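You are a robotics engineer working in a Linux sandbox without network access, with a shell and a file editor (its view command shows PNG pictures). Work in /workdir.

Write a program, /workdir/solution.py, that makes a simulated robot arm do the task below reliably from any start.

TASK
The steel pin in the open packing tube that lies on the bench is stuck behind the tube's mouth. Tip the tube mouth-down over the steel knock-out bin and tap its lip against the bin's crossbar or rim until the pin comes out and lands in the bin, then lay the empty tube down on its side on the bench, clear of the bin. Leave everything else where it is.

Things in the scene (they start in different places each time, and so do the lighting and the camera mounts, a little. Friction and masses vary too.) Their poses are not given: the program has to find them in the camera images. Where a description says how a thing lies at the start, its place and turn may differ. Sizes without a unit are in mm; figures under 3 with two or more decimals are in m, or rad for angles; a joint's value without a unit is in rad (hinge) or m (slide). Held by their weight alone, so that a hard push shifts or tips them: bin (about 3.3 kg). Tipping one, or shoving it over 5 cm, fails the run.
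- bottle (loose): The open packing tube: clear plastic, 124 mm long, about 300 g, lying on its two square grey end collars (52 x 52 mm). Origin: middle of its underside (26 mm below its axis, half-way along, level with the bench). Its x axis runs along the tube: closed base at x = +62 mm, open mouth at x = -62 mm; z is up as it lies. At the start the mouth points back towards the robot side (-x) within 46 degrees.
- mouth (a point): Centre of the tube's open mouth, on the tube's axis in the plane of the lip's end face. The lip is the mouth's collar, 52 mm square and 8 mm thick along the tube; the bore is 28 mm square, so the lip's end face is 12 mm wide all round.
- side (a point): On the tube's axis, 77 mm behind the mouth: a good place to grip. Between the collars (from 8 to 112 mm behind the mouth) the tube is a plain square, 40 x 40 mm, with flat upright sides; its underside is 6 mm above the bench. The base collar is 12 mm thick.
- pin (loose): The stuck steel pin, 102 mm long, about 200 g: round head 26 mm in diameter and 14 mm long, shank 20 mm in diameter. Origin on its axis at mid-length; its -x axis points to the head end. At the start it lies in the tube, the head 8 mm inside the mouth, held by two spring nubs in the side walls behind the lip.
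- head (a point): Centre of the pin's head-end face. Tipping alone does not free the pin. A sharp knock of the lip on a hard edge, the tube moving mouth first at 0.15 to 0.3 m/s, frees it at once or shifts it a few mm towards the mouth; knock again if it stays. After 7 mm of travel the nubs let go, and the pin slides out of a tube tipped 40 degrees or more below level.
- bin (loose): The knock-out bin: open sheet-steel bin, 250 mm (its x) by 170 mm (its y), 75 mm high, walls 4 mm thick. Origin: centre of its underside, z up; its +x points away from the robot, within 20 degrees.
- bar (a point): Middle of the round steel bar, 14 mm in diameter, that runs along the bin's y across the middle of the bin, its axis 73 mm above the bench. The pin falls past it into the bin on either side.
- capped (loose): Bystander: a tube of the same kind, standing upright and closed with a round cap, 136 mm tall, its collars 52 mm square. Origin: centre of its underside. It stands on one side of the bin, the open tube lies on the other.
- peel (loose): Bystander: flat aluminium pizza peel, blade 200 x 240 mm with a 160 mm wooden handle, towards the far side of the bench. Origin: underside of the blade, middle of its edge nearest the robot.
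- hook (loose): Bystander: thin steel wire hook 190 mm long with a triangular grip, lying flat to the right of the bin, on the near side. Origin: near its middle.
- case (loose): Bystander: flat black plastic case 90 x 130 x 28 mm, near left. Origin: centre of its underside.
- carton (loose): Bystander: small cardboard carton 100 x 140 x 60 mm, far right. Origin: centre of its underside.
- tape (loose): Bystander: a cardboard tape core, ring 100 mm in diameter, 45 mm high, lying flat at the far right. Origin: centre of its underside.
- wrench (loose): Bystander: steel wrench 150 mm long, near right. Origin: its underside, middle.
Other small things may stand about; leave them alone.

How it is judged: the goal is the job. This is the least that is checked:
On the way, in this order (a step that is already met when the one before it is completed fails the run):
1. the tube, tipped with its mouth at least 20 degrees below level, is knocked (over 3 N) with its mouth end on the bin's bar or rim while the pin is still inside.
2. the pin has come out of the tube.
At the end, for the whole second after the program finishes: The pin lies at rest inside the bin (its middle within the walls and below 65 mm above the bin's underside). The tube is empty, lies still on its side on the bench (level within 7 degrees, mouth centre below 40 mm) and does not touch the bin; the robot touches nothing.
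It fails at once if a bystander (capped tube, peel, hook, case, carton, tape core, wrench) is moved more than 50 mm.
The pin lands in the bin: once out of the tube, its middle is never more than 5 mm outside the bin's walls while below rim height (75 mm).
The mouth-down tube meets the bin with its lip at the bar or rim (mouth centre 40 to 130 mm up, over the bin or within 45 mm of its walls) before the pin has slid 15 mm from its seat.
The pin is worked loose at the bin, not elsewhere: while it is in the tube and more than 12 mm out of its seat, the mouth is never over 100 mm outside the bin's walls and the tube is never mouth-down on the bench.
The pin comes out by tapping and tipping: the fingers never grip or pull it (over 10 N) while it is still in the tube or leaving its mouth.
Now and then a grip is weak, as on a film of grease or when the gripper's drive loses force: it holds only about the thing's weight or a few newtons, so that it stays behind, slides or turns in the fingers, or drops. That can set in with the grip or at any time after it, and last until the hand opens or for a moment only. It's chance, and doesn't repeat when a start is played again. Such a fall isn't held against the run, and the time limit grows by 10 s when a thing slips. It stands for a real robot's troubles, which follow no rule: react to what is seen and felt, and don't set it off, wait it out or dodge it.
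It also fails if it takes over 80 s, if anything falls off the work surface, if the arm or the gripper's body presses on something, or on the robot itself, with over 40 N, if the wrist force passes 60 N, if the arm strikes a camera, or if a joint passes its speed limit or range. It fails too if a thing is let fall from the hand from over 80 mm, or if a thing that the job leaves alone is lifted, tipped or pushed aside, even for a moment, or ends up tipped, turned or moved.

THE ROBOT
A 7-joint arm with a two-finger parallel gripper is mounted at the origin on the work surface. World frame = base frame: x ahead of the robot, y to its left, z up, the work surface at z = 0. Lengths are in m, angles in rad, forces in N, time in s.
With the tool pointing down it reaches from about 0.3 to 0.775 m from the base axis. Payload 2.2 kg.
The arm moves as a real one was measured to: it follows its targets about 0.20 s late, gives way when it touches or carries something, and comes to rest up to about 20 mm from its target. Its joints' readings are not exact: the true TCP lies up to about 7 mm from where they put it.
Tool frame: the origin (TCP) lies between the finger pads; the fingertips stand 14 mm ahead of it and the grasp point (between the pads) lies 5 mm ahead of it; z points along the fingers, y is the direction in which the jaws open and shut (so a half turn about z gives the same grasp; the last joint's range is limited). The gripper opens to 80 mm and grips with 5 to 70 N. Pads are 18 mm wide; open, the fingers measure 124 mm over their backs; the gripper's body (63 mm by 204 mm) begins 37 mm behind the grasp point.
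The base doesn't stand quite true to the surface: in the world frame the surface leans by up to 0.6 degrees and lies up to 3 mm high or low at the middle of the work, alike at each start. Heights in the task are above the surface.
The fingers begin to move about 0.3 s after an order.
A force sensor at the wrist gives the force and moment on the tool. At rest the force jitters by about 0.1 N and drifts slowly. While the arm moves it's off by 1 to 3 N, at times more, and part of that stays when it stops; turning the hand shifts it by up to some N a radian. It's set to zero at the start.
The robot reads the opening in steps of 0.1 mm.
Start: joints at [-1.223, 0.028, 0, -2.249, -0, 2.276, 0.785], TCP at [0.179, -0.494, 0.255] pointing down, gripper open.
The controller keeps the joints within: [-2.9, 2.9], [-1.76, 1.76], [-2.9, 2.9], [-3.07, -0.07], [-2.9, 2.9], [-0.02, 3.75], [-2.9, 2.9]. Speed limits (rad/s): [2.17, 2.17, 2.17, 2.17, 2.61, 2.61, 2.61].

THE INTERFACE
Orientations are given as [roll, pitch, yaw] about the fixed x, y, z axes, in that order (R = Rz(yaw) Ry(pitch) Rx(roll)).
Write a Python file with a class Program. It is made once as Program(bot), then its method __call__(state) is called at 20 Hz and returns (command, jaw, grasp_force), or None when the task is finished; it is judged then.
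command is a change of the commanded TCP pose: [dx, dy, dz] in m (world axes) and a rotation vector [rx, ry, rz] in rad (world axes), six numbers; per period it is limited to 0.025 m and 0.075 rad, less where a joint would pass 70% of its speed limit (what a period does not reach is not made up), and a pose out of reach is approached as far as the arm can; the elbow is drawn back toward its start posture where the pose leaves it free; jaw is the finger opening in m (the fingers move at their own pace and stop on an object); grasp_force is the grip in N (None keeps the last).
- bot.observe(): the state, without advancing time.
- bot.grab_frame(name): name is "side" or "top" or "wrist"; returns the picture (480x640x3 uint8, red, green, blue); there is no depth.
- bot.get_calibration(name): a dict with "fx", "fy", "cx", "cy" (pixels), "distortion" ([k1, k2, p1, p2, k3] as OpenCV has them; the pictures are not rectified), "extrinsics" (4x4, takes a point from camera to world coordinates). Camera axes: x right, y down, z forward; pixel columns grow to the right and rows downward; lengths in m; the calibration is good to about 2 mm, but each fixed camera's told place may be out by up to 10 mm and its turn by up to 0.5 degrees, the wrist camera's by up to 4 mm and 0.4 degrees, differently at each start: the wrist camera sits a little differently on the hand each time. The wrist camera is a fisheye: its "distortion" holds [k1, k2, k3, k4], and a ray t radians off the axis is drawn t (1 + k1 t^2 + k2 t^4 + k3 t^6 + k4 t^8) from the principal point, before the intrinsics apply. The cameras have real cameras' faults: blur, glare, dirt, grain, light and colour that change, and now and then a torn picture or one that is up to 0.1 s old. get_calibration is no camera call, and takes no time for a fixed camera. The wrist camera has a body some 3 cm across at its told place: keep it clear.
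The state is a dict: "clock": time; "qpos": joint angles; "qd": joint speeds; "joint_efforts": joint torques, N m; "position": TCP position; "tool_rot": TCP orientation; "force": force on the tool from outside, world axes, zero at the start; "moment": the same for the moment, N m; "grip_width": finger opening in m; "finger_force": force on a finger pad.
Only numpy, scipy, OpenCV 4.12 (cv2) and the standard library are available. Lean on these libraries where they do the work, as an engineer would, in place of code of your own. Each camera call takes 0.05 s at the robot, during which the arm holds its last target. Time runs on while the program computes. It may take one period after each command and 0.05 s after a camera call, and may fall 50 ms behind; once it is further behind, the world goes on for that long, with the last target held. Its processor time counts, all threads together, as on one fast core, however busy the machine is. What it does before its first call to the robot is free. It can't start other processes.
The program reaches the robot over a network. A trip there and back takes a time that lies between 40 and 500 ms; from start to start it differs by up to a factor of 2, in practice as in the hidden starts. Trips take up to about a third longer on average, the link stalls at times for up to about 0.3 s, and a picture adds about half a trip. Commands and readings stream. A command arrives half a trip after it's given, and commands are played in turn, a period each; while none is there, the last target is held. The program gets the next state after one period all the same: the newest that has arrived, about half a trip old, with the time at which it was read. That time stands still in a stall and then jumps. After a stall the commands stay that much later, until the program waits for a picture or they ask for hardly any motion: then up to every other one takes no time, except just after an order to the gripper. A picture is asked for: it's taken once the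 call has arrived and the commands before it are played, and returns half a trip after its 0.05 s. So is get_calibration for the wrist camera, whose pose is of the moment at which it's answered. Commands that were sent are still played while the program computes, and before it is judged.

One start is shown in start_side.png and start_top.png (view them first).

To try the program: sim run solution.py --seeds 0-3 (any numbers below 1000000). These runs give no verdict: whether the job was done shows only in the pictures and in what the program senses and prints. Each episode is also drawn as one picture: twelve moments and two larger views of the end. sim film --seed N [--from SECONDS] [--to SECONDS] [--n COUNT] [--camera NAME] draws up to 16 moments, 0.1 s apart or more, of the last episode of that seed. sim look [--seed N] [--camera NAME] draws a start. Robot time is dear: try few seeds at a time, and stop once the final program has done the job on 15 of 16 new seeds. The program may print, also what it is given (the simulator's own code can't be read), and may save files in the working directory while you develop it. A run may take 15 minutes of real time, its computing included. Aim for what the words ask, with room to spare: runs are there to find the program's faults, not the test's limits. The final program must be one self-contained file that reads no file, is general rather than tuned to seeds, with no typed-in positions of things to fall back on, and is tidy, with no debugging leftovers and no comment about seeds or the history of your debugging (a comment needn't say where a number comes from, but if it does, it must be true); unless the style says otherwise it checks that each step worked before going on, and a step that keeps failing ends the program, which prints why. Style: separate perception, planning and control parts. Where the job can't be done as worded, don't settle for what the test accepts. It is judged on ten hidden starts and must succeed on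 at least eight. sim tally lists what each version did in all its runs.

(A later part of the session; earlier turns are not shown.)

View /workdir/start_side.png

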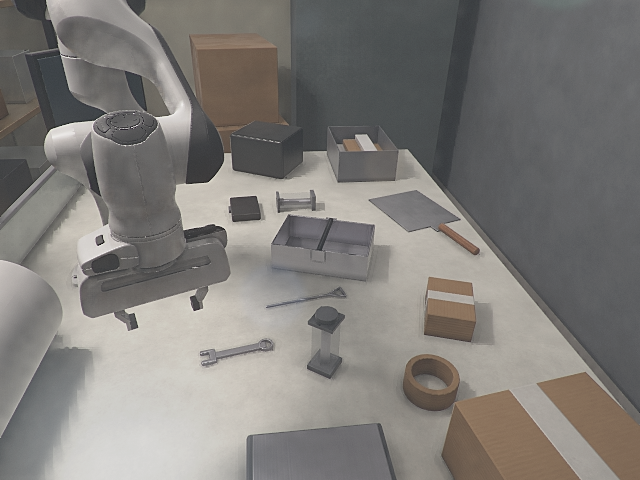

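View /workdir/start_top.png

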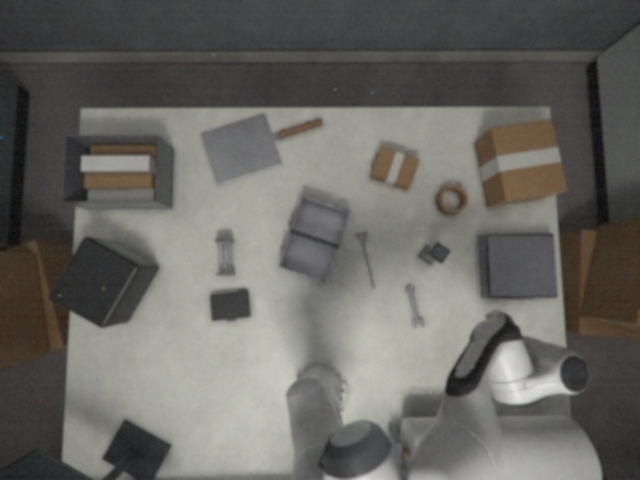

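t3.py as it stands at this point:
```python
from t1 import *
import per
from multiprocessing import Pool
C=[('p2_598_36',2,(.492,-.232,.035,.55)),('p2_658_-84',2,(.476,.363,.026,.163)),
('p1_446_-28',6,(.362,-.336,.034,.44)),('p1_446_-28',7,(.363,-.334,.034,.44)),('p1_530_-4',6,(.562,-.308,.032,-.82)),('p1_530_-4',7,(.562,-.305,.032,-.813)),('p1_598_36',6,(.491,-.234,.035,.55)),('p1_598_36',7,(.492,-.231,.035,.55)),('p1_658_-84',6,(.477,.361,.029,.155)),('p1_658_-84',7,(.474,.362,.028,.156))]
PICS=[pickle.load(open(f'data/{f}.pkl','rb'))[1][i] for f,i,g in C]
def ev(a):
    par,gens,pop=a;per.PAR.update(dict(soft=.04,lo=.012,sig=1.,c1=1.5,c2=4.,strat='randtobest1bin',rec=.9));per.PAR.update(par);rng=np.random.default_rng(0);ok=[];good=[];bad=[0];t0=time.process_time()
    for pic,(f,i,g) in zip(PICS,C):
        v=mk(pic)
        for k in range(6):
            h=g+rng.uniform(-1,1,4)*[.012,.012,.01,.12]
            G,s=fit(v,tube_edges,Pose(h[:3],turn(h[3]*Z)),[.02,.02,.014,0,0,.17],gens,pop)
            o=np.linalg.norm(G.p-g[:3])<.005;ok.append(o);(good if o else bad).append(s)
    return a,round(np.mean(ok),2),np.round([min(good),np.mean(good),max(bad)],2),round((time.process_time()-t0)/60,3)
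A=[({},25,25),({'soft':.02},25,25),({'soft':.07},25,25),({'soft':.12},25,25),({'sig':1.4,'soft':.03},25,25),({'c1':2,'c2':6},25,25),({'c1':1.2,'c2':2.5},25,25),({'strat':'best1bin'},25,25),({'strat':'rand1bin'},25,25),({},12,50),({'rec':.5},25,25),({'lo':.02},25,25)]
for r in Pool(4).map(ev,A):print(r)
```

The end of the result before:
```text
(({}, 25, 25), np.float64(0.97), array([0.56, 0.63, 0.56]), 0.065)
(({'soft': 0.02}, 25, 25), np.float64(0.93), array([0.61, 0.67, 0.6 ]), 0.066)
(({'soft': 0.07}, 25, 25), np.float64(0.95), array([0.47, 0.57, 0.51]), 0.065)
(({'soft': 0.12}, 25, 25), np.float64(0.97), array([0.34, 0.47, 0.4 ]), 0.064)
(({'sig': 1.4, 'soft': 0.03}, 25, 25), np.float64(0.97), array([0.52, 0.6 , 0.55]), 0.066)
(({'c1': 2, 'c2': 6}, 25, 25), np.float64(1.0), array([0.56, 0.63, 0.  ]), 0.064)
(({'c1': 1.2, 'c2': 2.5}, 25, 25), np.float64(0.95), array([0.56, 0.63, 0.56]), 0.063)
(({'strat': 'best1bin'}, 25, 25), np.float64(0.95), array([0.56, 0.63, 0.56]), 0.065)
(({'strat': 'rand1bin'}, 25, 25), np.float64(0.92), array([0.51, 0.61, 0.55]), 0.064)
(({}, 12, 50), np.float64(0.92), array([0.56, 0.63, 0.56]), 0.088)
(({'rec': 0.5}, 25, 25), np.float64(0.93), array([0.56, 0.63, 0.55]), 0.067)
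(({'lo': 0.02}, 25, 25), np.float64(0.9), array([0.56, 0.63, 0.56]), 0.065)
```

```bash
cd /workdir; cat > solution.py <<'E'
"""Knock the stuck pin out of the packing tube into the bin, then lay the tube down.

Perception fits edge models of the bin and the tube to the pictures, planning turns the
poses into tool goals, control streams smooth motions, and Program runs the job.

The tube is tipped sideways, along the bar, because tipping it straight away from the
robot would take joint 6 past its range. Units are m, rad, N and s.
"""
import itertools

import cv2
import numpy as np
from scipy import ndimage, optimize
from scipy.spatial.transform import Rotation

X, Y, Z = np.eye(3)
PERIOD = 0.05

# Tube frame: origin on the axis at mid-length, x from the mouth to the base.
TUBE_HALF = np.array([0.062, 0.026, 0.026])
BODY_HALF = np.array([0.052, 0.020, 0.020])
BODY_X = -0.002
PIN_WEIGHT = 2.0
# Bin frame: origin at the centre of its underside, y along the bar.
BIN_HALF = np.array([0.125, 0.085])
RIM_Z, WALL, BAR_Z, BAR_RADIUS = 0.075, 0.004, 0.073, 0.007
BAR_TOP = BAR_Z + BAR_RADIUS


class Failure(Exception):
    """The job cannot go on."""


class Setback(Exception):
    """A step did not work, and the tube has to be found and picked up again."""


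class Pose:
    """A rigid transform."""

    def __init__(self, p, R):
        self.p, self.R = np.array(p, float), np.array(R, float)

    def __matmul__(self, other):
        return Pose(self.apply(other.p), self.R @ other.R)

    def apply(self, points):
        return np.asarray(points) @ self.R.T + self.p

    def inv(self):
        return Pose(-self.p @ self.R, self.R.T)

    @property
    def yaw(self):
        return np.arctan2(self.R[1, 0], self.R[0, 0])


def turn(rotvec):
    return Rotation.from_rotvec(rotvec).as_matrix()


def level_pose(x, y, z, yaw):
    return Pose([x, y, z], turn(yaw * Z))


def tool_pose(goal):
    """Pose of a tool goal [x, y, z, yaw, tip, roll]; tip > 0 lowers the tool's -x side."""
    yaw, tip, roll = goal[3:]
    return Pose(goal[:3], Rotation.from_euler("ZYX", [yaw, -tip, np.pi + roll]).as_matrix())


def grid(*axes):
    return np.array(list(itertools.product(*axes)), float)


def box_distance(points, half):
    """Signed distance to a box centred on the origin."""
    d = np.abs(points) - half
    return np.linalg.norm(np.maximum(d, 0), axis=-1) + np.minimum(d.max(-1), 0)


TUBE_CORNERS = grid(*[(-1, 1)] * 3) * TUBE_HALF


# ======================================================================== perception

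class Outline:
    """Points along a thing's edges, with what is needed to tell which ones are seen.

    An edge is (start, end, normal of one face, normal of the other, radius). A radius
    makes it one silhouette of a rod. Plates are the x positions of opaque tube collars.
    """

    def __init__(self, edges, spacing, plates=()):
        rows = []
        for a, b, n1, n2, radius in edges:
            length = np.linalg.norm(b - a)
            count = max(1, round(length / spacing))
            rows += [np.r_[a + (b - a) * (i + 0.5) / count, (b - a) / length, n1, n2, radius,
                           length / count] for i in range(count)]
        rows = np.array(rows)
        self.points, self.tangents, self.n1, self.n2 = np.split(rows[:, :12], 4, axis=1)
        self.radius, self.length = rows[:, 12], rows[:, 13]
        self.plates = plates

    def seen_from(self, eyes):
        """Edge points (n, m, 3) and their visibility (n, m) for n viewpoints."""
        rays = eyes[:, None] - self.points
        seen = np.maximum((rays * self.n1).sum(-1), (rays * self.n2).sum(-1)) >= 0
        for x in self.plates:
            t = (x - self.points[:, 0]) / (rays[..., 0] + 1e-9)
            hit = np.abs(self.points[:, 1:] + t[..., None] * rays[..., 1:]) < TUBE_HALF[1] - 5e-4
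            seen &= ~(hit[..., 0] & hit[..., 1] & (t > 1e-3) & (t < 1))
        if not self.radius.any():
            return self.points, seen
        side = np.cross(self.tangents, rays)
        side /= np.linalg.norm(side, axis=-1, keepdims=True)
        return self.points + side * self.radius[:, None], seen


def box_edges(centre, half):
    """The twelve edges of a box, the four along x first."""
    edges = []
    for a, b, c in ((X, Y, Z), (Y, Z, X), (Z, X, Y)):
        for sb, sc in grid((-1, 1), (-1, 1)):
            mid = centre + (sb * b + sc * c) * half
            edges.append((mid - a * half, mid + a * half, sb * b, sc * c, 0))
    return edges


def rod_edges(a, b, radius):
    return [(a, b, 0 * X, 0 * X, r) for r in (radius, -radius)]


def rim_edges(inset):
    corners = [np.r_[(BIN_HALF - inset) * s, RIM_Z] for s in ((1, 1), (1, -1), (-1, -1), (-1, 1))]
    return [(a, b, Z, Z, 0) for a, b in zip(corners, corners[1:] + corners[:1])]


COLLAR_EDGES = (box_edges(-0.058 * X, np.array([0.004, 0.026, 0.026]))
                + box_edges(0.056 * X, np.array([0.006, 0.026, 0.026])))
TUBE = Outline(COLLAR_EDGES + box_edges(BODY_X * X, BODY_HALF)[:4], 0.009, (-0.054, 0.050))
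TUBE.length[-48:] *= 0.4  # the clear body's edges are faint
COLLAR_TOPS = Outline([e for e in COLLAR_EDGES if e[2][2] + e[3][2] > 0], 0.001)
BIN = Outline(rim_edges(0) + rim_edges(WALL)
              + 2 * rod_edges(BAR_Z * Z - 0.08 * Y, BAR_Z * Z + 0.08 * Y, BAR_RADIUS), 0.014)


def gradients(grey):
    return cv2.Sobel(grey, -1, 1, 0, scale=1 / 8), cv2.Sobel(grey, -1, 0, 1, scale=1 / 8)


def edge_field(gx, gy, contrast):
    """Edge normals as doubled angles, saturating at the given contrast."""
    return np.dstack([gx * gx - gy * gy, 2 * gx * gy]) / (gx * gx + gy * gy + contrast ** 2)[..., None]


def blur(image, sigma):
    return cv2.GaussianBlur(image, (0, 0), sigma)


class View:
    """One picture from a pinhole camera, with that camera's pose."""

    def __init__(self, rgb, calibration, pose):
        c = calibration
        self.pose = pose
        self.K = np.array([[c["fx"], 0, c["cx"]], [0, c["fy"], c["cy"]], [0, 0, 1]])
        self.distortion = np.array(c["distortion"], float)
        grey = blur(rgb.astype(np.float32).mean(2), 1.0)
        self.grey = np.log(grey + np.float32(1 + 0.1 * np.percentile(grey[::4, ::4], 80)))

    def pixels(self, local):
        return cv2.projectPoints(local, 0 * X, 0 * X, self.K, self.distortion)[0]

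    def project(self, points):
        local = (points.reshape(-1, 3) - self.pose.p) @ self.pose.R
        return self.pixels(local).reshape(points.shape[:-1] + (2,)).astype(np.float32)

    def sample(self, image, points):
        return cv2.remap(image, self.project(points), None, cv2.INTER_LINEAR,
                         borderMode=cv2.BORDER_REPLICATE)


class WristView(View):
    """One fisheye picture, with edge maps for model fitting."""

    def __init__(self, rgb, calibration, pose, unhidden):
        super().__init__(rgb, calibration, pose)
        self.unhidden = unhidden
        gx, gy = gradients(self.grey)
        scale = 16000
        ridges = cv2.Canny((gx * scale).astype(np.int16), (gy * scale).astype(np.int16),
                           0.012 * scale, 0.02 * scale, L2gradient=True) > 0
        field = edge_field(gx, gy, 0.04) * (ridges * unhidden)[..., None]
        self.strength = np.linalg.norm(field, axis=2)
        self.fine = np.dstack([2.5 * blur(field, 1), unhidden])
        self.coarse = np.dstack([2.5 * blur(field, 2) + 5 * blur(field, 6), unhidden])

    def pixels(self, local):
        flat = local[:, :2] / np.maximum(local[:, 2:], 1e-3)
        return cv2.fisheye.distortPoints(flat[None], self.K, self.distortion)

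    def support(self, field, outline, R, p):
        """For each pose (R, p), the share of the visible outline that lies on image edges."""
        points, seen = outline.seen_from(np.einsum("nji,nj->ni", R, self.pose.p - p))
        back = R.transpose(0, 2, 1)
        world = points @ back + p[:, None]
        uv = self.project(world)
        du, dv = np.moveaxis(self.project(world + 0.002 * outline.tangents @ back) - uv, -1, 0)
        f = cv2.remap(field, uv, None, cv2.INTER_LINEAR)
        square = du * du + dv * dv + 1e-4
        match = (f[..., 0] * (dv * dv - du * du) - f[..., 1] * 2 * du * dv) / square
        pixels = np.sqrt(square) * outline.length / 0.002 * seen * f[..., 2]
        return (np.clip(match, -0.2, 1) * pixels).sum(1) / (pixels.sum(1) + 40)

    def fit(self, outline, guess, span, tries=2, size=24, rounds=22):
        """Best (score, pose) within +-span of the guess: shifts and turns in its own frame."""
        span = np.array(span, float)
        polish = np.minimum(span, [0.005] * 3 + [0.07] * 3)
        fits = []
        for attempt in range(tries):
            _, pose = self._search(self.coarse, outline, guess, span, size, rounds, attempt)
            fits.append(self._search(self.fine, outline, pose, polish, size // 2, 12, attempt))
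        return best(fits)

    def _search(self, field, outline, centre, span, size, rounds, rng):
        free = span > 0

        def poses(x):
            d = np.zeros((x.shape[1], 6))
            d[:, free] = x.T
            return centre.R @ turn(d[:, 3:]), centre.apply(d[:, :3])

        result = optimize.differential_evolution(
            lambda x: -self.support(field, outline, *poses(x)), np.c_[-span, span][free],
            strategy="randtobest1bin", popsize=size, maxiter=rounds, recombination=0.9, tol=0,
            x0=0 * span[free], polish=False, vectorized=True, updating="deferred", rng=rng)
        R, p = poses(result.x[:, None])
        return -result.fun, Pose(p[0], R[0])


def best(fits):
    return max(fits, key=lambda fit: fit[0], default=(0.0, None))


def plane_points(low, high, step, z):
    gx, gy = np.meshgrid(np.arange(low[0], high[0], step), np.arange(low[1], high[1], step))
    return np.dstack([gx, gy, np.full_like(gx, z)])


def peaks(scores, yaws, points, allowed, count):
    """The strongest local maxima of per-yaw score maps, as (x, y, yaw)."""
    top = np.max(scores, 0)
    found = (top == ndimage.maximum_filter(top, 11)) & allowed
    rows = np.c_[points[found][:, :2], yaws[np.argmax(scores, 0)[found]]]
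    return rows[np.argsort(-top[found])[:count]]


def within_reach(points):
    radius = np.hypot(points[..., 0], points[..., 1])
    return (radius > 0.3) & (radius < 0.8)


def bin_guesses(view):
    """Likely bin poses from the top camera, by correlation with a dark box and darker bar."""
    step = 0.004
    points = plane_points((0.2, -0.5), (0.95, 0.5), step, RIM_Z)
    image = view.sample(view.grey, points)
    image -= blur(image, 5)
    patch = plane_points((-0.188, -0.188), (0.19, 0.19), step, 0)
    yaws = np.radians(np.arange(-24, 25, 4))
    scores = []
    for yaw in yaws:
        local = (patch @ turn(yaw * Z))[..., :2]
        edge = box_distance(local, BIN_HALF)
        on_bar = (edge < 0) & (np.abs(local[..., 0]) < BAR_RADIUS)
        template = blur(np.select([on_bar, edge < -0.01, edge < 0], [-1.6, -0.7, -1.0]), 1)
        window = (edge < 0.025).astype(float)
        template = (template - blur(template, 5)) * window
        energy = cv2.filter2D(image * image, -1, window) + 4e-4 * window.sum()
        scores.append(cv2.filter2D(image, -1, template / np.linalg.norm(template)) / np.sqrt(energy))
    return [level_pose(x, y, 0, yaw) for x, y, yaw in peaks(scores, yaws, points, within_reach(points), 3)]


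def collar_guesses(view, low, high, floor, yaws, allowed, count):
    """Likely poses of a tube lying at the given floor height, from its collars' top faces."""
    step, reach = 0.002, 36
    points = plane_points(low, high, step, floor + 2 * TUBE_HALF[2])
    field = edge_field(*gradients(view.sample(view.grey, points)), 0.03)
    field *= view.sample(view.unhidden, points)[..., None]
    field -= 0.5 * blur(field, 5)
    scores = []
    for yaw in yaws:
        col, row = np.round(COLLAR_TOPS.points @ turn(yaw * Z).T / step + reach).astype(int).T[:2]
        tx, ty, _ = (COLLAR_TOPS.tangents @ turn(yaw * Z).T).T
        kernel = np.zeros((2 * reach + 1, 2 * reach + 1, 2), np.float32)
        np.add.at(kernel, (row, col), np.c_[ty * ty - tx * tx, -2 * tx * ty])
        scores.append(sum(cv2.filter2D(field[..., k], -1, kernel[..., k]) for k in (0, 1)))
    return [level_pose(x, y, floor + TUBE_HALF[2], yaw)
            for x, y, yaw in peaks(scores, yaws, points, allowed(points), count)]


def reversed_tube(tube):
    return tube @ Pose(0 * X, turn(np.pi * Z))


def spot_tube(view, bin_pose):
    """(score, pose) of the tube as it lies at the start, anywhere beside the bin."""
    def allowed(points):
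        beside = box_distance(bin_pose.inv().apply(points)[..., :2], BIN_HALF) > 0.02
        return beside & within_reach(points)

    guesses = collar_guesses(view, (0.2, -0.6), (0.85, 0.6), bin_pose.p[2],
                             np.radians(np.arange(-49, 50, 7)), allowed, 12)
    return best(view.fit(TUBE, g, [0.014, 0.014, 0.008, 0, 0, 0.2], 1, 12, 10) for g in guesses)


def measure_tube(view, guess):
    """(score, pose) of a lying tube near the guess, from close above."""
    floor = guess.p[2] - TUBE_HALF[2]
    guesses = collar_guesses(view, guess.p - 0.12, guess.p + 0.12, floor,
                             guess.yaw + np.radians(np.arange(-21, 22, 7)),
                             lambda points: np.linalg.norm(points - guess.p, axis=-1) < 0.06, 2)
    return best(view.fit(TUBE, g, [0.02, 0.02, 0.014, 0, 0, 0.17], 1) for g in [guess] + guesses)


def search_fallen_tube(view, centre, bench):
    """(score, pose) of a tube that has come to rest in any way around the centre."""
    guesses = collar_guesses(view, centre - 0.26, centre + 0.26, bench,
                             np.radians(np.arange(-90, 90, 7.5)), within_reach, 8)
    score, tube = best(view.fit(TUBE, g, [0.014, 0.014, 0.01, 0, 0, 0.2], 1, 12, 10) for g in guesses)
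    return best(view.fit(TUBE, g, [0.01, 0.008, 0.01, 0, 0, 0.1]) for g in (tube, reversed_tube(tube)))


def measure_grip(view, tool, grip):
    """(score, pose) of the tube in the tool frame. It can slide and turn between the pads."""
    score, tube = view.fit(TUBE, tool @ grip, [0.008, 0.005, 0.008, 0, 0.1, 0], 1)
    if score < 0.5:
        wide = view.fit(TUBE, tool @ grip, [0.05, 0.005, 0.03, 0, 0.8, 0], 3, 30, 30)
        score, tube = best([(score, tube), wide])
    grip = tool.inv() @ tube
    grip.p[1] = 0
    return score, grip


def pin_contrast(view, tube):
    """How much lengthwise structure shows in the bore: high with the pin, low without."""
    points = tube.apply(plane_points((-0.035, -0.0115), (0.04, 0.012), 0.0005, 0))
    profile = view.sample(view.grey, points)
    return np.median(np.abs(np.diff(profile, axis=0)).sum(0))


def clutter_points(view, tube):
    """Bench positions (n, 2) and strengths of the edges seen around a lying tube."""
    points = plane_points(tube.p - 0.12, tube.p + 0.12, 0.002, tube.p[2] - TUBE_HALF[2])
    own = np.zeros_like(view.strength)
    cv2.fillConvexPoly(own, cv2.convexHull(view.project(tube.apply(TUBE_CORNERS * 1.04)).astype(int)), 1)
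    strength = view.sample(blur(view.strength ** 2 * (1 - own), 1), points)
    return points[strength > 0.05][:, :2], strength[strength > 0.05]


class Cameras:
    def __init__(self, bot):
        self.bot = bot
        self.lens = bot.get_calibration("wrist")
        self.mount = measured_pose(bot.observe()).inv() @ self._pose(self.lens)
        self.unhidden = self._clear_of_hand()

    @staticmethod
    def _pose(calibration):
        matrix = np.array(calibration["extrinsics"])
        return Pose(matrix[:3, 3], matrix[:3, :3])

    def _clear_of_hand(self):
        """Pixel mask: the gripper's body hides rays over 54 degrees behind the tool axis."""
        c = self.lens
        K = np.array([[c["fx"], 0, c["cx"]], [0, c["fy"], c["cy"]], [0, 0, 1]])
        pixels = plane_points((0, 0), (640, 480), 1.0, 0)[..., :2].reshape(1, -1, 2)
        flat = cv2.fisheye.undistortPoints(pixels, K, np.array(c["distortion"], float))[0]
        rays = np.c_[flat, np.ones(len(flat))] @ self.mount.R.T
        clear = np.arctan2(-rays[:, 0], rays[:, 2]) < np.radians(54)
        return clear.reshape(480, 640).astype(np.float32)

    def top(self):
        calibration = self.bot.get_calibration("top")
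        return View(self.bot.grab_frame("top"), calibration, self._pose(calibration))

    def wrist(self):
        """A wrist picture and the robot's state when it was taken."""
        rgb = self.bot.grab_frame("wrist")
        state = self.bot.observe()
        return WristView(rgb, self.lens, measured_pose(state) @ self.mount, self.unhidden), state


def measured_pose(state):
    return Pose(state["position"], Rotation.from_euler("xyz", state["tool_rot"]).as_matrix())


# ========================================================================== planning

OPEN = 0.066                    # jaw opening around the tube
GRASP_AHEAD = 0.005             # grasp point ahead of the TCP
GRIP_STATION = 0.008            # along the tube, close to its centre of mass
KNOCK_PITCH = np.radians(68)    # puts the lip's lower edge right under the pads
KNOCK_GAP = 0.04                # run-up above the bar
SURVEY_Z, INSPECT_Z, CARRY_Z = 0.30, 0.17, 0.15
YAW_RANGE = (-1.95, 3.5)        # tool yaw from the radial direction that joint 7 allows

PALM = grid(np.linspace(-0.0315, 0.0315, 5), np.linspace(-0.102, 0.102, 29), [GRASP_AHEAD - 0.037])
FINGERS = np.array([[x, side * (OPEN / 2 + back * share), z]
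                    for z, back in ((0.014, 0.01), (0, 0.012), (-0.015, 0.018), (-0.03, 0.022))
                    for x, side, share in grid((-0.009, 0.009), (-1, 1), (0, 1))])


def bin_clearance(points, bin_pose):
    """Least distance from the points to the bin's walls and bar, and to its floor level."""
    local = bin_pose.inv().apply(points)
    across = np.abs(box_distance(local[:, :2], BIN_HALF - WALL / 2)) - WALL / 2
    walls = np.hypot(np.maximum(across, 0), np.maximum(local[:, 2] - RIM_Z, 0))
    from_axis = local - BAR_Z * Z - np.outer(np.clip(local[:, 1], -BIN_HALF[1], BIN_HALF[1]), Y)
    return min(walls.min(), np.linalg.norm(from_axis, axis=1).min() - BAR_RADIUS, local[:, 2].min())


def hand_clearance(goal, bin_pose):
    """Clearance of the open hand from the bin on its way straight down to the goal."""
    points = tool_pose(goal).apply(np.vstack([PALM, FINGERS]))
    return bin_clearance(np.vstack([points + rise * Z for rise in (0, 0.02, 0.04)]), bin_pose)


def reachable_yaw(yaw, position):
    """The same direction as a yaw that joint 7 can reach there, or None."""
    radial = np.arctan2(position[1], position[0])
    relative = (yaw - radial - YAW_RANGE[0]) % (2 * np.pi) + YAW_RANGE[0]
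    return radial + relative if relative < YAW_RANGE[1] else None


def viewpoint(position, height, yaw=0.0):
    """Tool goal that shows the position in the middle of the wrist picture."""
    setback = 0.02 * turn(yaw * Z)[:2, 0]
    return np.r_[position[:2] - setback, height, yaw, 0, 0]


def plan_grasp(tube, bin_pose):
    """Tool goal that takes the tube by its flat sides, and the tube's pose in the tool frame.

    Next to the bin the grip goes higher and the hand leans, so that its body clears the rim.
    """
    faces = [tube @ Pose(0 * X, turn(k * np.pi / 2 * X)) for k in range(4)]
    tube = max(faces, key=lambda face: face.R[2, 2] - abs(face.R[2, 1]))
    side = tube.R[:, 1]
    heading, lean = np.arctan2(-side[0], side[1]), np.arcsin(side[2])
    yaw = reachable_yaw(heading, tube.p)
    if yaw is None:
        yaw, lean = reachable_yaw(heading + np.pi, tube.p), -lean
    options = []
    for shift, rise, roll in grid((0, -0.015, 0.015, -0.03, 0.03), (0.007, 0.011, 0.015),
                                  np.radians([0, -6, 6, -12, 12, -18, 18])):
        goal = np.r_[tube.apply((GRIP_STATION + shift) * X), yaw, 0, lean + roll]
        goal[:3] -= (rise + GRASP_AHEAD) * tool_pose(goal).R[:, 2]
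        palm = box_distance((tube.inv() @ tool_pose(goal)).apply(PALM), TUBE_HALF).min()
        room = min(hand_clearance(goal, bin_pose), palm + 0.004, 0.01)
        options.append((room - 0.05 * abs(shift) - 0.15 * rise - 0.008 * abs(roll), room, roll, goal))
    _, room, roll, goal = max(options, key=lambda option: option[0])
    if room < 0.002:
        raise Failure("the tube lies where the hand cannot reach it without hitting the bin")
    return goal, tool_pose(goal - [0, 0, 0, 0, 0, roll]).inv() @ tube


def grip_pitch(grip):
    """How far the mouth hangs below the tool's -x direction."""
    return np.arctan2(-grip.R[2, 0], grip.R[0, 0])


def plan_knock(grip, bin_pose, tip=None):
    """Tool goal with the lip's lower edge across the bar, a run-up above it.

    Keeps the given tip if that still serves. None if this grip is no good for knocking.
    """
    pitch = grip_pitch(grip)
    if tip is None or abs(tip + pitch - KNOCK_PITCH) > np.radians(12):
        tip = np.clip(KNOCK_PITCH - pitch, np.radians(40), np.radians(75))
    yaw = np.clip(bin_pose.yaw + np.pi / 2, np.radians(70), np.radians(85))
    goal = np.array([0, 0, 0, yaw, tip, 0])
    lip = (tool_pose(goal) @ grip).apply(TUBE_CORNERS[:4])
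    goal[:3] = bin_pose.apply(BAR_TOP * Z) - lip[np.argsort(lip[:, 2])[:2]].mean(0)
    if not np.radians(50) < tip + pitch < np.radians(100) or hand_clearance(goal, bin_pose) < 0.012:
        return None
    goal[2] += KNOCK_GAP
    return goal


def plan_rest(tube, clutter, bin_pose):
    """Where to lay the tube down: about where it lay, moved off whatever lay close to it."""
    positions, strengths = clutter
    options = []
    for dx, dy in grid(*[np.linspace(-0.024, 0.024, 9)] * 2):
        spot = tube @ Pose([dx, dy, 0], np.eye(3))
        gaps = box_distance((positions - spot.p[:2]) @ spot.R[:2, :2], TUBE_HALF[:2])
        crowding = strengths @ np.clip(1 - gaps / 0.018, 0, 1.5)
        from_bin = box_distance(bin_pose.inv().apply(spot.p)[:2], BIN_HALF)
        options.append((crowding + 150 * np.hypot(dx, dy) + 300 * max(0.12 - from_bin, 0), spot))
    return min(options, key=lambda option: option[0])[1]


def plan_lay_down(grip, rest, bin_pose):
    """Tool goal at which the held tube touches the bench at its resting place.

    A tube that has turned in the fingers is levelled enough to settle on its side.
    """
    pitch = grip_pitch(grip)
    yaw = rest.yaw
    if abs(pitch) > np.pi / 2:
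        pitch -= np.copysign(np.pi, pitch)
        yaw += np.pi
    tip = np.clip(pitch, -0.5, 0.5) - pitch
    options = []
    for roll in np.radians([0, -6, 6, -12, 12, -18, 18]):
        goal = np.array([0, 0, 0, yaw, tip, roll])
        corners = (tool_pose(goal) @ grip).apply(TUBE_CORNERS)
        goal[:3] = rest.p - np.r_[corners[:, :2].mean(0), corners[:, 2].min() + TUBE_HALF[2]]
        options.append((min(hand_clearance(goal, bin_pose), 0.01) - 0.008 * abs(roll), goal))
    return max(options, key=lambda option: option[0])[1]


def at_height(goal, z):
    return np.r_[goal[:2], z, goal[3:]]


# =========================================================================== control

GRIP_FORCE = 70.0
BUMP_FORCE = 25.0
LOAD_SAG = 0.012    # the arm sinks about this far under the tube's weight


class Arm:
    """Motions as generators that yield one command per period."""

    def __init__(self, bot):
        self.bot = bot
        self.state = bot.observe()
        _, pitch, yaw = self.state["tool_rot"]
        self.target = np.r_[self.state["position"], yaw, -pitch, 0]
        self.jaw = 0.08
        self.holding = False

    @property
    def pose(self):
        return measured_pose(self.state)

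    def step(self, target):
        if self.holding and self.state["grip_width"] < BODY_HALF[1]:
            self.holding = False
            raise Setback("the tube slipped out of the fingers")
        spin = Rotation.from_matrix(tool_pose(target).R @ tool_pose(self.target).R.T).as_rotvec()
        command = np.r_[target[:3] - self.target[:3], spin]
        self.target = np.array(target, float)
        yield command, self.jaw, GRIP_FORCE

    def pause(self, seconds):
        for _ in range(round(seconds / PERIOD)):
            yield from self.step(self.target)

    def glide(self, *goals, speed=0.33, spin=1.0, limit=BUMP_FORCE):
        """Move smoothly by way of the goals, each leg starting as the last one slows down."""
        origin = self.target
        legs = np.diff([origin, *goals], axis=0)
        spans = 1.5 * np.maximum(np.maximum(np.linalg.norm(legs[:, :3], axis=1) / speed,
                                            np.linalg.norm(legs[:, 3:], axis=1) / spin), 0.2)
        overlaps = 0.3 * np.minimum(spans[:-1], spans[1:])
        starts = np.r_[0, np.cumsum(spans[:-1] - overlaps)]
        for t in np.arange(PERIOD, starts[-1] + spans[-1] + PERIOD, PERIOD):
            if np.linalg.norm(self.state["force"]) > limit:
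                raise Setback("the hand bumped into something")
            u = np.clip((t - starts) / spans, 0, 1)
            yield from self.step(origin + (3 * u ** 2 - 2 * u ** 3) @ legs)

    def is_still(self):
        return np.abs(self.state["qd"]).max() < 0.04

    def settle(self):
        """Wait until the commands sent so far have been played and the arm is at rest."""
        yield from self.pause(0.35)
        self.bot.get_calibration("wrist")  # answered only after the queued commands
        self.state = self.bot.observe()
        for _ in range(15):
            if self.is_still():
                break
            yield from self.pause(PERIOD)

    def trim(self, goal, tolerance, axes=(1, 1, 1)):
        """From rest, correct for the friction and sag that stop the arm short of the goal."""
        for _ in range(3):
            error = (goal[:3] - self.state["position"]) * axes
            if np.linalg.norm(error) < tolerance:
                break
            yield from self.glide(self.target + np.r_[np.clip(error, -0.04, 0.04), 0, 0, 0])
            yield from self.settle()

    def set_jaw(self, opening):
        """Order an opening and wait until the fingers have stopped."""
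        self.jaw = opening
        yield from self.pause(0.5)
        yield from self.settle()
        for _ in range(8):
            width = self.state["grip_width"]
            yield from self.pause(0.15)
            if abs(self.state["grip_width"] - width) < 5e-4:
                break

    def strike(self, speed, stroke):
        """Drive straight down and come back up. Returns the largest upward force felt."""
        top, start, peak = self.target, self.state["force"][2], 0.0
        count = round(stroke / (speed * PERIOD))
        depths = np.r_[np.linspace(0, stroke, count + 1)[1:], stroke, np.linspace(stroke, 0, 9), np.zeros(6)]
        for depth in depths:
            yield from self.step(at_height(top, top[2] - depth))
            peak = max(peak, self.state["force"][2] - start)
        return peak

    def load(self):
        """Weight on the tipped hand, up to an offset that is fixed for a given tip.

        The moment about the jaw axis is steadier than the force, so it counts for more.
        """
        readings = []
        for _ in range(4):
            R = self.pose.R
            lever = np.cross(0.215 * R[:, 2], -Z) @ R[:, 1]
            readings.append(0.8 * self.state["moment"] @ R[:, 1] / lever - 0.2 * self.state["force"][2])
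            yield from self.pause(PERIOD)
        return np.mean(readings)


# =========================================================================== the job

GOOD_FIT = 0.45
MAX_PICKS = 5
MAX_KNOCKS = 6


class Program:
    def __init__(self, bot):
        self.arm = Arm(bot)
        self.cameras = Cameras(bot)
        self.bin = None     # pose of the bin
        self.rest = None    # pose in which to lay the tube down
        self.grip = None    # pose of the held tube in the tool frame
        self.steps = self.run()

    def __call__(self, state):
        self.arm.state = state
        return next(self.steps, None)

    def report(self, text):
        print(f"{self.arm.state['clock']:5.1f} s: {text}")

    def run(self):
        try:
            yield from self.do_job()
        except (Failure, Setback) as reason:
            self.report(f"stopping: {reason}")

    def do_job(self):
        view = yield from self.find_bin()
        tube, view = yield from self.find_tube(view)
        self.rest = plan_rest(tube, clutter_points(view, tube), self.bin)
        full_contrast = pin_contrast(view, tube)
        has_pin = True
        for _ in range(MAX_PICKS):
            try:
                yield from self.pick_up(tube)
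                if has_pin:
                    has_pin = not (yield from self.knock_out())
                yield from self.lay_down()
                tube, view = yield from self.inspect_tube(self.rest)
                placed = tube is not None
            except Setback as reason:
                self.report(reason)
                placed = False
            if not placed:
                tube, view = yield from self.find_fallen_tube()
            contrast = pin_contrast(view, tube) / full_contrast
            self.report(f"contrast {contrast:.2f} of {full_contrast:.2f}")
            if placed and not has_pin:
                self.report("done: the tube is empty and lies on the bench")
                return
        raise Failure(f"the job is still not done after {MAX_PICKS} picks")

    def look(self):
        """A wrist picture taken with the arm at rest."""
        for wait in (0.45, 0.15, 0.15, 0.3):
            yield from self.arm.pause(wait)
            view, self.arm.state = self.cameras.wrist()
            if self.arm.is_still():
                break
        return view

    def above(self, height):
        return self.bin.p[2] + height

    def find_bin(self):
        for guess in bin_guesses(self.cameras.top()):
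            yield from self.arm.glide(viewpoint(guess.p - 0.02 * X, SURVEY_Z), speed=0.4)
            for _ in range(2):
                view = yield from self.look()
                score, self.bin = view.fit(BIN, guess, [0.04, 0.04, 0.015, 0, 0, 0.14])
                self.report(f"bin {score:.2f} {self.bin.p.round(3)}")
                if score > GOOD_FIT:
                    return view
        raise Failure("the bin was not found")

    def find_tube(self, view):
        """Spot the tube from above the bin or, failing that, from either side of it."""
        for side in (0, 0.28, -0.28):
            if side:
                lookout = viewpoint(np.array([min(self.bin.p[0], 0.55), side]), SURVEY_Z)
                yield from self.arm.glide(at_height(self.arm.target, SURVEY_Z), lookout)
                view = yield from self.look()
            score, guess = spot_tube(view, self.bin)
            self.report(f"spot {score:.2f} {guess.p.round(3)}")
            if score > 0.6 * GOOD_FIT:
                tube, close_view = yield from self.inspect_tube(guess)
                if tube is not None:
                    return tube, close_view
        raise Failure("the open tube was not found")

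    def inspect_tube(self, guess):
        """Look at a lying tube from close above. Its pose is None if it isn't there."""
        yaw = reachable_yaw(guess.yaw, guess.p)
        if yaw is None:
            yaw = reachable_yaw(guess.yaw + np.pi, guess.p)
        goal = viewpoint(guess.p, self.above(INSPECT_Z), yaw)
        yield from self.arm.glide(at_height(self.arm.target, max(self.arm.target[2], goal[2])), goal)
        for _ in range(2):
            view = yield from self.look()
            score, tube = measure_tube(view, guess)
            self.report(f"inspect {score:.2f} {tube.p.round(3)}")
            if score > GOOD_FIT:
                return tube, view
        return None, view

    def find_fallen_tube(self):
        arm = self.arm
        centre = arm.pose.p
        if arm.holding:
            raise Failure("the arm is blocked while it holds the tube")
        arm.jaw = OPEN
        yield from arm.glide(at_height(arm.target, max(arm.target[2], 0.2)), limit=np.inf)
        for height in (0.24, SURVEY_Z):
            yield from arm.glide(viewpoint(centre, height))
            view = yield from self.look()
            score, guess = search_fallen_tube(view, centre, self.bin.p[2])
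            self.report(f"fallen {score:.2f} {guess.p.round(3)}")
            if score > 0.6 * GOOD_FIT:
                tube, view = yield from self.inspect_tube(guess)
                if tube is not None:
                    return tube, view
        raise Failure("the fallen tube was not found")

    def pick_up(self, tube):
        arm = self.arm
        arm.jaw = OPEN
        goal, _ = plan_grasp(tube, self.bin)
        yield from arm.glide(viewpoint(tube.p, tube.p[2] + 0.085, goal[3]))
        view = yield from self.look()
        score, closer = view.fit(TUBE, tube, [0.012, 0.01, 0.01, 0, 0, 0.08])
        self.report(f"closer {score:.2f} {closer.p.round(3)}")
        goal, self.grip = plan_grasp(closer if score > GOOD_FIT else tube, self.bin)
        yield from arm.glide(at_height(goal, goal[2] + 0.045), at_height(goal, goal[2] + 0.005), speed=0.15)
        yield from arm.settle()
        yield from arm.trim(goal, 0.003)
        yield from arm.set_jaw(0.0)
        width = arm.state["grip_width"]
        if not 0.036 < width < 0.044:
            yield from arm.set_jaw(OPEN)
            raise Setback(f"the fingers closed to {width * 1000:.0f} mm, not on the tube's sides")
        arm.holding = True
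        yield from arm.glide(at_height(arm.target, goal[2] + 0.05),
                             np.r_[goal[:2], self.above(CARRY_Z), goal[3], 0, 0], speed=0.2)
        yield from self.check_grip()

    def check_grip(self):
        """Measure how the tube sits in the fingers now."""
        for _ in range(2):
            view = yield from self.look()
            score, grip = measure_grip(view, self.arm.pose, self.grip)
            self.report(f"grip {score:.2f} {grip.p.round(3)} {np.degrees(grip_pitch(grip)):.0f}")
            if score > 0.7 * GOOD_FIT:
                self.grip = grip
                return
        self.report("the grip cannot be seen; going by its last measurement")

    def knock_out(self):
        """Tip the tube over the bar and knock. True once the pin's weight has gone."""
        arm = self.arm
        goal = plan_knock(self.grip, self.bin)
        if goal is None:
            return False
        start = arm.target
        halfway = np.r_[(start[:2] + goal[:2]) / 2, start[2] + 0.01, goal[3], 0, 0]
        yield from arm.glide(halfway, at_height(goal, goal[2] + LOAD_SAG))
        yield from self.check_grip()
        full, misses = None, 0
        for count in range(MAX_KNOCKS):
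            tip = goal[4]
            goal = plan_knock(self.grip, self.bin, tip)
            if goal is None or misses == 2:
                break
            if goal[4] != tip:
                yield from arm.glide(at_height(goal, goal[2] + LOAD_SAG))
                yield from arm.settle()
                full = None
            yield from arm.trim(goal, 0.007)
            if full is None:
                full = yield from arm.load()
            peak = yield from arm.strike(0.26 if count < 2 else 0.31, KNOCK_GAP + 0.038)
            yield from self.check_grip()
            lost = full - (yield from arm.load())
            self.report(f"knock {count + 1}: {peak:.0f} N, load down by {lost:.1f} N")
            if lost > 0.35 * PIN_WEIGHT:
                yield from self.shed_pin()
                lost = full - (yield from arm.load())
                self.report(f"shed {lost:.1f}")
                if lost > 0.5 * PIN_WEIGHT:
                    return True
        self.report("the pin stays in with this grip")
        return False

    def shed_pin(self):
        """A freed pin may stand on the bar: carry it off into the near half of the bin."""
        aside = self.arm.target + np.r_[self.bin.R @ [-0.05, 0, 0], 0, 0, 0]
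        yield from self.arm.glide(aside, at_height(aside, aside[2] + 0.02), speed=0.12)
        yield from self.arm.settle()

    def lay_down(self):
        arm = self.arm
        goal = plan_lay_down(self.grip, self.rest, self.bin)
        start = arm.target
        halfway = np.r_[(start[:2] + goal[:2]) / 2, start[2], start[3], start[4] / 2, 0]
        level = np.r_[goal[:2], self.above(CARRY_Z) + 0.01, start[3], 0, 0]
        yield from arm.glide(halfway, level, np.r_[level[:3], goal[3], 0, 0])
        yield from self.check_grip()
        goal = plan_lay_down(self.grip, self.rest, self.bin)
        near = at_height(goal, goal[2] + 0.025)
        yield from arm.glide(near, speed=0.2)
        yield from arm.settle()
        yield from arm.trim(near, 0.004, axes=(1, 1, 0))
        hanging = arm.state["force"][2]
        drop = arm.state["position"][2] - goal[2] + 0.012
        for _ in range(5):
            yield from arm.glide(at_height(arm.target, arm.target[2] - drop), speed=0.08)
            yield from arm.settle()
            self.report(f"touch {arm.state['force'][2] - hanging:.1f} {arm.state['position'][2] - goal[2]:.3f}")
            if arm.state["force"][2] - hanging > 2.5:
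                break
            drop = 0.01
        arm.holding = False
        yield from arm.set_jaw(OPEN)
        yield from arm.glide(at_height(arm.target, goal[2] + 0.07), speed=0.2)
E
cat > devtail.py <<'E'


# ---- development wrapper
import pickle as _pk
_P = Program
FAULT = None
class Program(_P):
    def __init__(s, bot):
        s.log = []; s.pics = []; s.msgs=[]; s.t_f=None
        g = bot.grab_frame
        class B:
            def __getattr__(b, n): return getattr(bot, n)
            def grab_frame(b, n):
                im = g(n); s.pics.append((n, im, bot.observe(), len(s.msgs))); return im
        super().__init__(B())
        s.cal = {n: bot.get_calibration(n) for n in ('top',)}; s.cal['wrist'] = s.cameras.lens
    def report(s, t):
        s.msgs.append(str(t)); super().report(t)
    def __call__(s, st):
        try:
            c = super().__call__(st)
        except Exception:
            import traceback; print(traceback.format_exc()); c = None
        if c is not None and FAULT: c = FAULT(s, st, c)
        s.log.append((st, s.arm.target))
        if c is None:
            tag = '%.0f_%.0f' % tuple(s.bin.p[:2] * 1000); print('tag', tag)
            m = s.cameras.mount
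            _pk.dump(dict(log=s.log, pics=s.pics, msgs=s.msgs, cal=s.cal, mount=(m.p, m.R), bin=(s.bin.p, s.bin.R), rest=s.rest and (s.rest.p, s.rest.R)), open(f'/workdir/data/r_{tag}.pkl', 'wb'))
        return c
E
cat > off.py <<'E'
import pickle,glob,time,sys
from solution import *
import solution as S
np.set_printoptions(precision=3,suppress=True,linewidth=170)
_d=pickle.load(open('data/p1_598_36.pkl','rb'))[1][2]
class _B:
    def get_calibration(s,n): return _d[2]
    def observe(s): return _d[3]
CAM=Cameras(_B())
def wv(im,st): return WristView(im,CAM.lens,measured_pose(st)@CAM.mount,CAM.unhidden)
def show(im):
    im=im.astype(np.float32); return np.clip(im*200/np.percentile(im,95),0,255).astype(np.uint8)[...,::-1].copy()
def draw(img,v,o,p,col=(0,0,255)):
    P,seen=o.seen_from(p.inv().apply(v.pose.p)[None]);P=P.reshape(-1,3)[seen[0]]
    for u in v.project(p.apply(P)): cv2.circle(img,tuple(u.round().astype(int).tolist()),1,col,-1)
    return img
E
cat > t4.py <<'E'
from off import *
for f in sorted(glob.glob('data/p[12]_*')):
    pics=pickle.load(open(f,'rb'))[1];one='p1' in f
    E=pics[0][2]['extrinsics'];t=[time.process_time()]
    g=bin_guesses(View(pics[0][1],pics[0][2],Pose(E[:3,3],E[:3,:3])))[0];t.append(time.process_time())
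    p=pics[4 if one else 1];v=wv(p[1],p[3]);s,B=v.fit(BIN,g,[.04,.04,.015,0,0,.14]);t.append(time.process_time())
    s2,T=spot_tube(v,B);t.append(time.process_time())
    p=pics[6 if one else 2];v=wv(p[1],p[3]);s3,T2=measure_tube(v,T);t.append(time.process_time())
    r=plan_rest(T2,clutter_points(v,T2),B);goal,grip=plan_grasp(T2,B);t.append(time.process_time())
    print(f,round(s,2),B.p,round(s2,2),T.p,round(s3,2),T2.p,(T2.inv()@r).p,goal,grip.p,'pin %.2f'%pin_contrast(v,T2),np.diff(t))
    if not one:
        print(plan_knock(grip,B),plan_lay_down(grip,r,B))
        for p in pics[5:]:
            if p[0]=='wrist' and p[4]!='end':
                t0=time.process_time();s,g=measure_grip(wv(p[1],p[3]),measured_pose(p[3]),grip);print('   ',p[4],round(s,2),g.p,round(grip_pitch(g),3),round(time.process_time()-t0,2))
E
OMP_NUM_THREADS=1 OPENBLAS_NUM_THREADS=1 python3 t4.py
```

```text
data/p1_446_-28.pkl 0.68 [ 0.465 -0.036  0.006] 0.51 [ 0.361 -0.337  0.029] 0.53 [ 0.362 -0.336  0.035] [-0.    -0.012  0.   ] [ 0.37  -0.332  0.047  0.441  0.     0.   ] [-0.008  0.     0.012] pin 1.16 [0.095 0.241 0.611 0.346 0.028]
data/p1_530_-4.pkl 0.64 [ 0.53  -0.016  0.006] 0.43 [ 0.565 -0.308  0.039] 0.63 [ 0.563 -0.308  0.033] [-0.012  0.006  0.   ] [ 0.568 -0.314  0.045 -0.819  0.     0.   ] [-0.008  0.     0.012] pin 1.86 [0.097 0.265 0.623 0.368 0.031]
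data/p1_598_36.pkl 0.65 [0.613 0.028 0.006] 0.57 [ 0.49  -0.232  0.036] 0.54 [ 0.492 -0.234  0.035] [-0.012 -0.012  0.   ] [ 0.498 -0.23   0.047  0.552  0.     0.   ] [-0.008  0.     0.012] pin 2.17 [0.096 0.265 0.656 0.38  0.032]
data/p1_658_-84.pkl 0.64 [ 0.678 -0.102  0.006] 0.36 [0.491 0.348 0.021] 0.65 [0.477 0.362 0.028] [-0.012  0.012  0.   ] [0.485 0.363 0.04  0.155 0.    0.   ] [-0.008  0.     0.012] pin 3.78 [0.095 0.252 0.625 0.367 0.026]
data/p2_598_36.pkl 0.65 [0.613 0.028 0.005] 0.57 [ 0.489 -0.234  0.035] 0.6 [ 0.492 -0.232  0.035] [-0.012 -0.006  0.   ] [ 0.499 -0.228  0.047  0.549  0.     0.   ] [-0.008  0.     0.012] pin 2.97 [0.094 0.261 0.652 0.343 0.029]
[0.612 0.019 0.205 1.44  1.187 0.   ] [ 0.492 -0.24   0.047  0.549  0.     0.   ]
    lift 0.65 [-0.006  0.    -0.008] -0.001 0.69
    hover 0.62 [-0.007  0.    -0.008] -0.003 0.65
    after0 0.66 [-0.007  0.    -0.008] -0.005 0.69
    after1 0.66 [-0.007  0.    -0.009] -0.01 0.68
    after2 0.46 [-0.008  0.    -0.013] 0.724 0.68
    back 0.64 [-0.006  0.    -0.009] -0.01 0.67
data/p2_658_-84.pkl 0.66 [ 0.678 -0.103  0.007] 0.33 [0.494 0.344 0.024] 0.63 [0.476 0.363 0.027] [-0.012  0.012  0.   ] [0.484 0.365 0.039 0.163 0.    0.   ] [-0.008  0.     0.012] pin 3.42 [0.096 0.231 0.576 0.32  0.026]
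[ 0.677 -0.112  0.206  1.45   1.187  0.   ] [0.47  0.375 0.039 0.163 0.    0.   ]
    lift 0.65 [-0.045  0.    -0.004] -0.596 0.63
    hover 0.51 [-0.055  0.     0.007] -0.611 0.63
    after0 0.59 [-0.05   0.    -0.003] -0.712 0.64
    after1 0.59 [-0.028  0.     0.015] -0.011 0.63
    after2 0.59 [-0.028  0.     0.015] -0.006 0.64
    back 0.8 [-0.028  0.     0.014] -0.025 0.67
```

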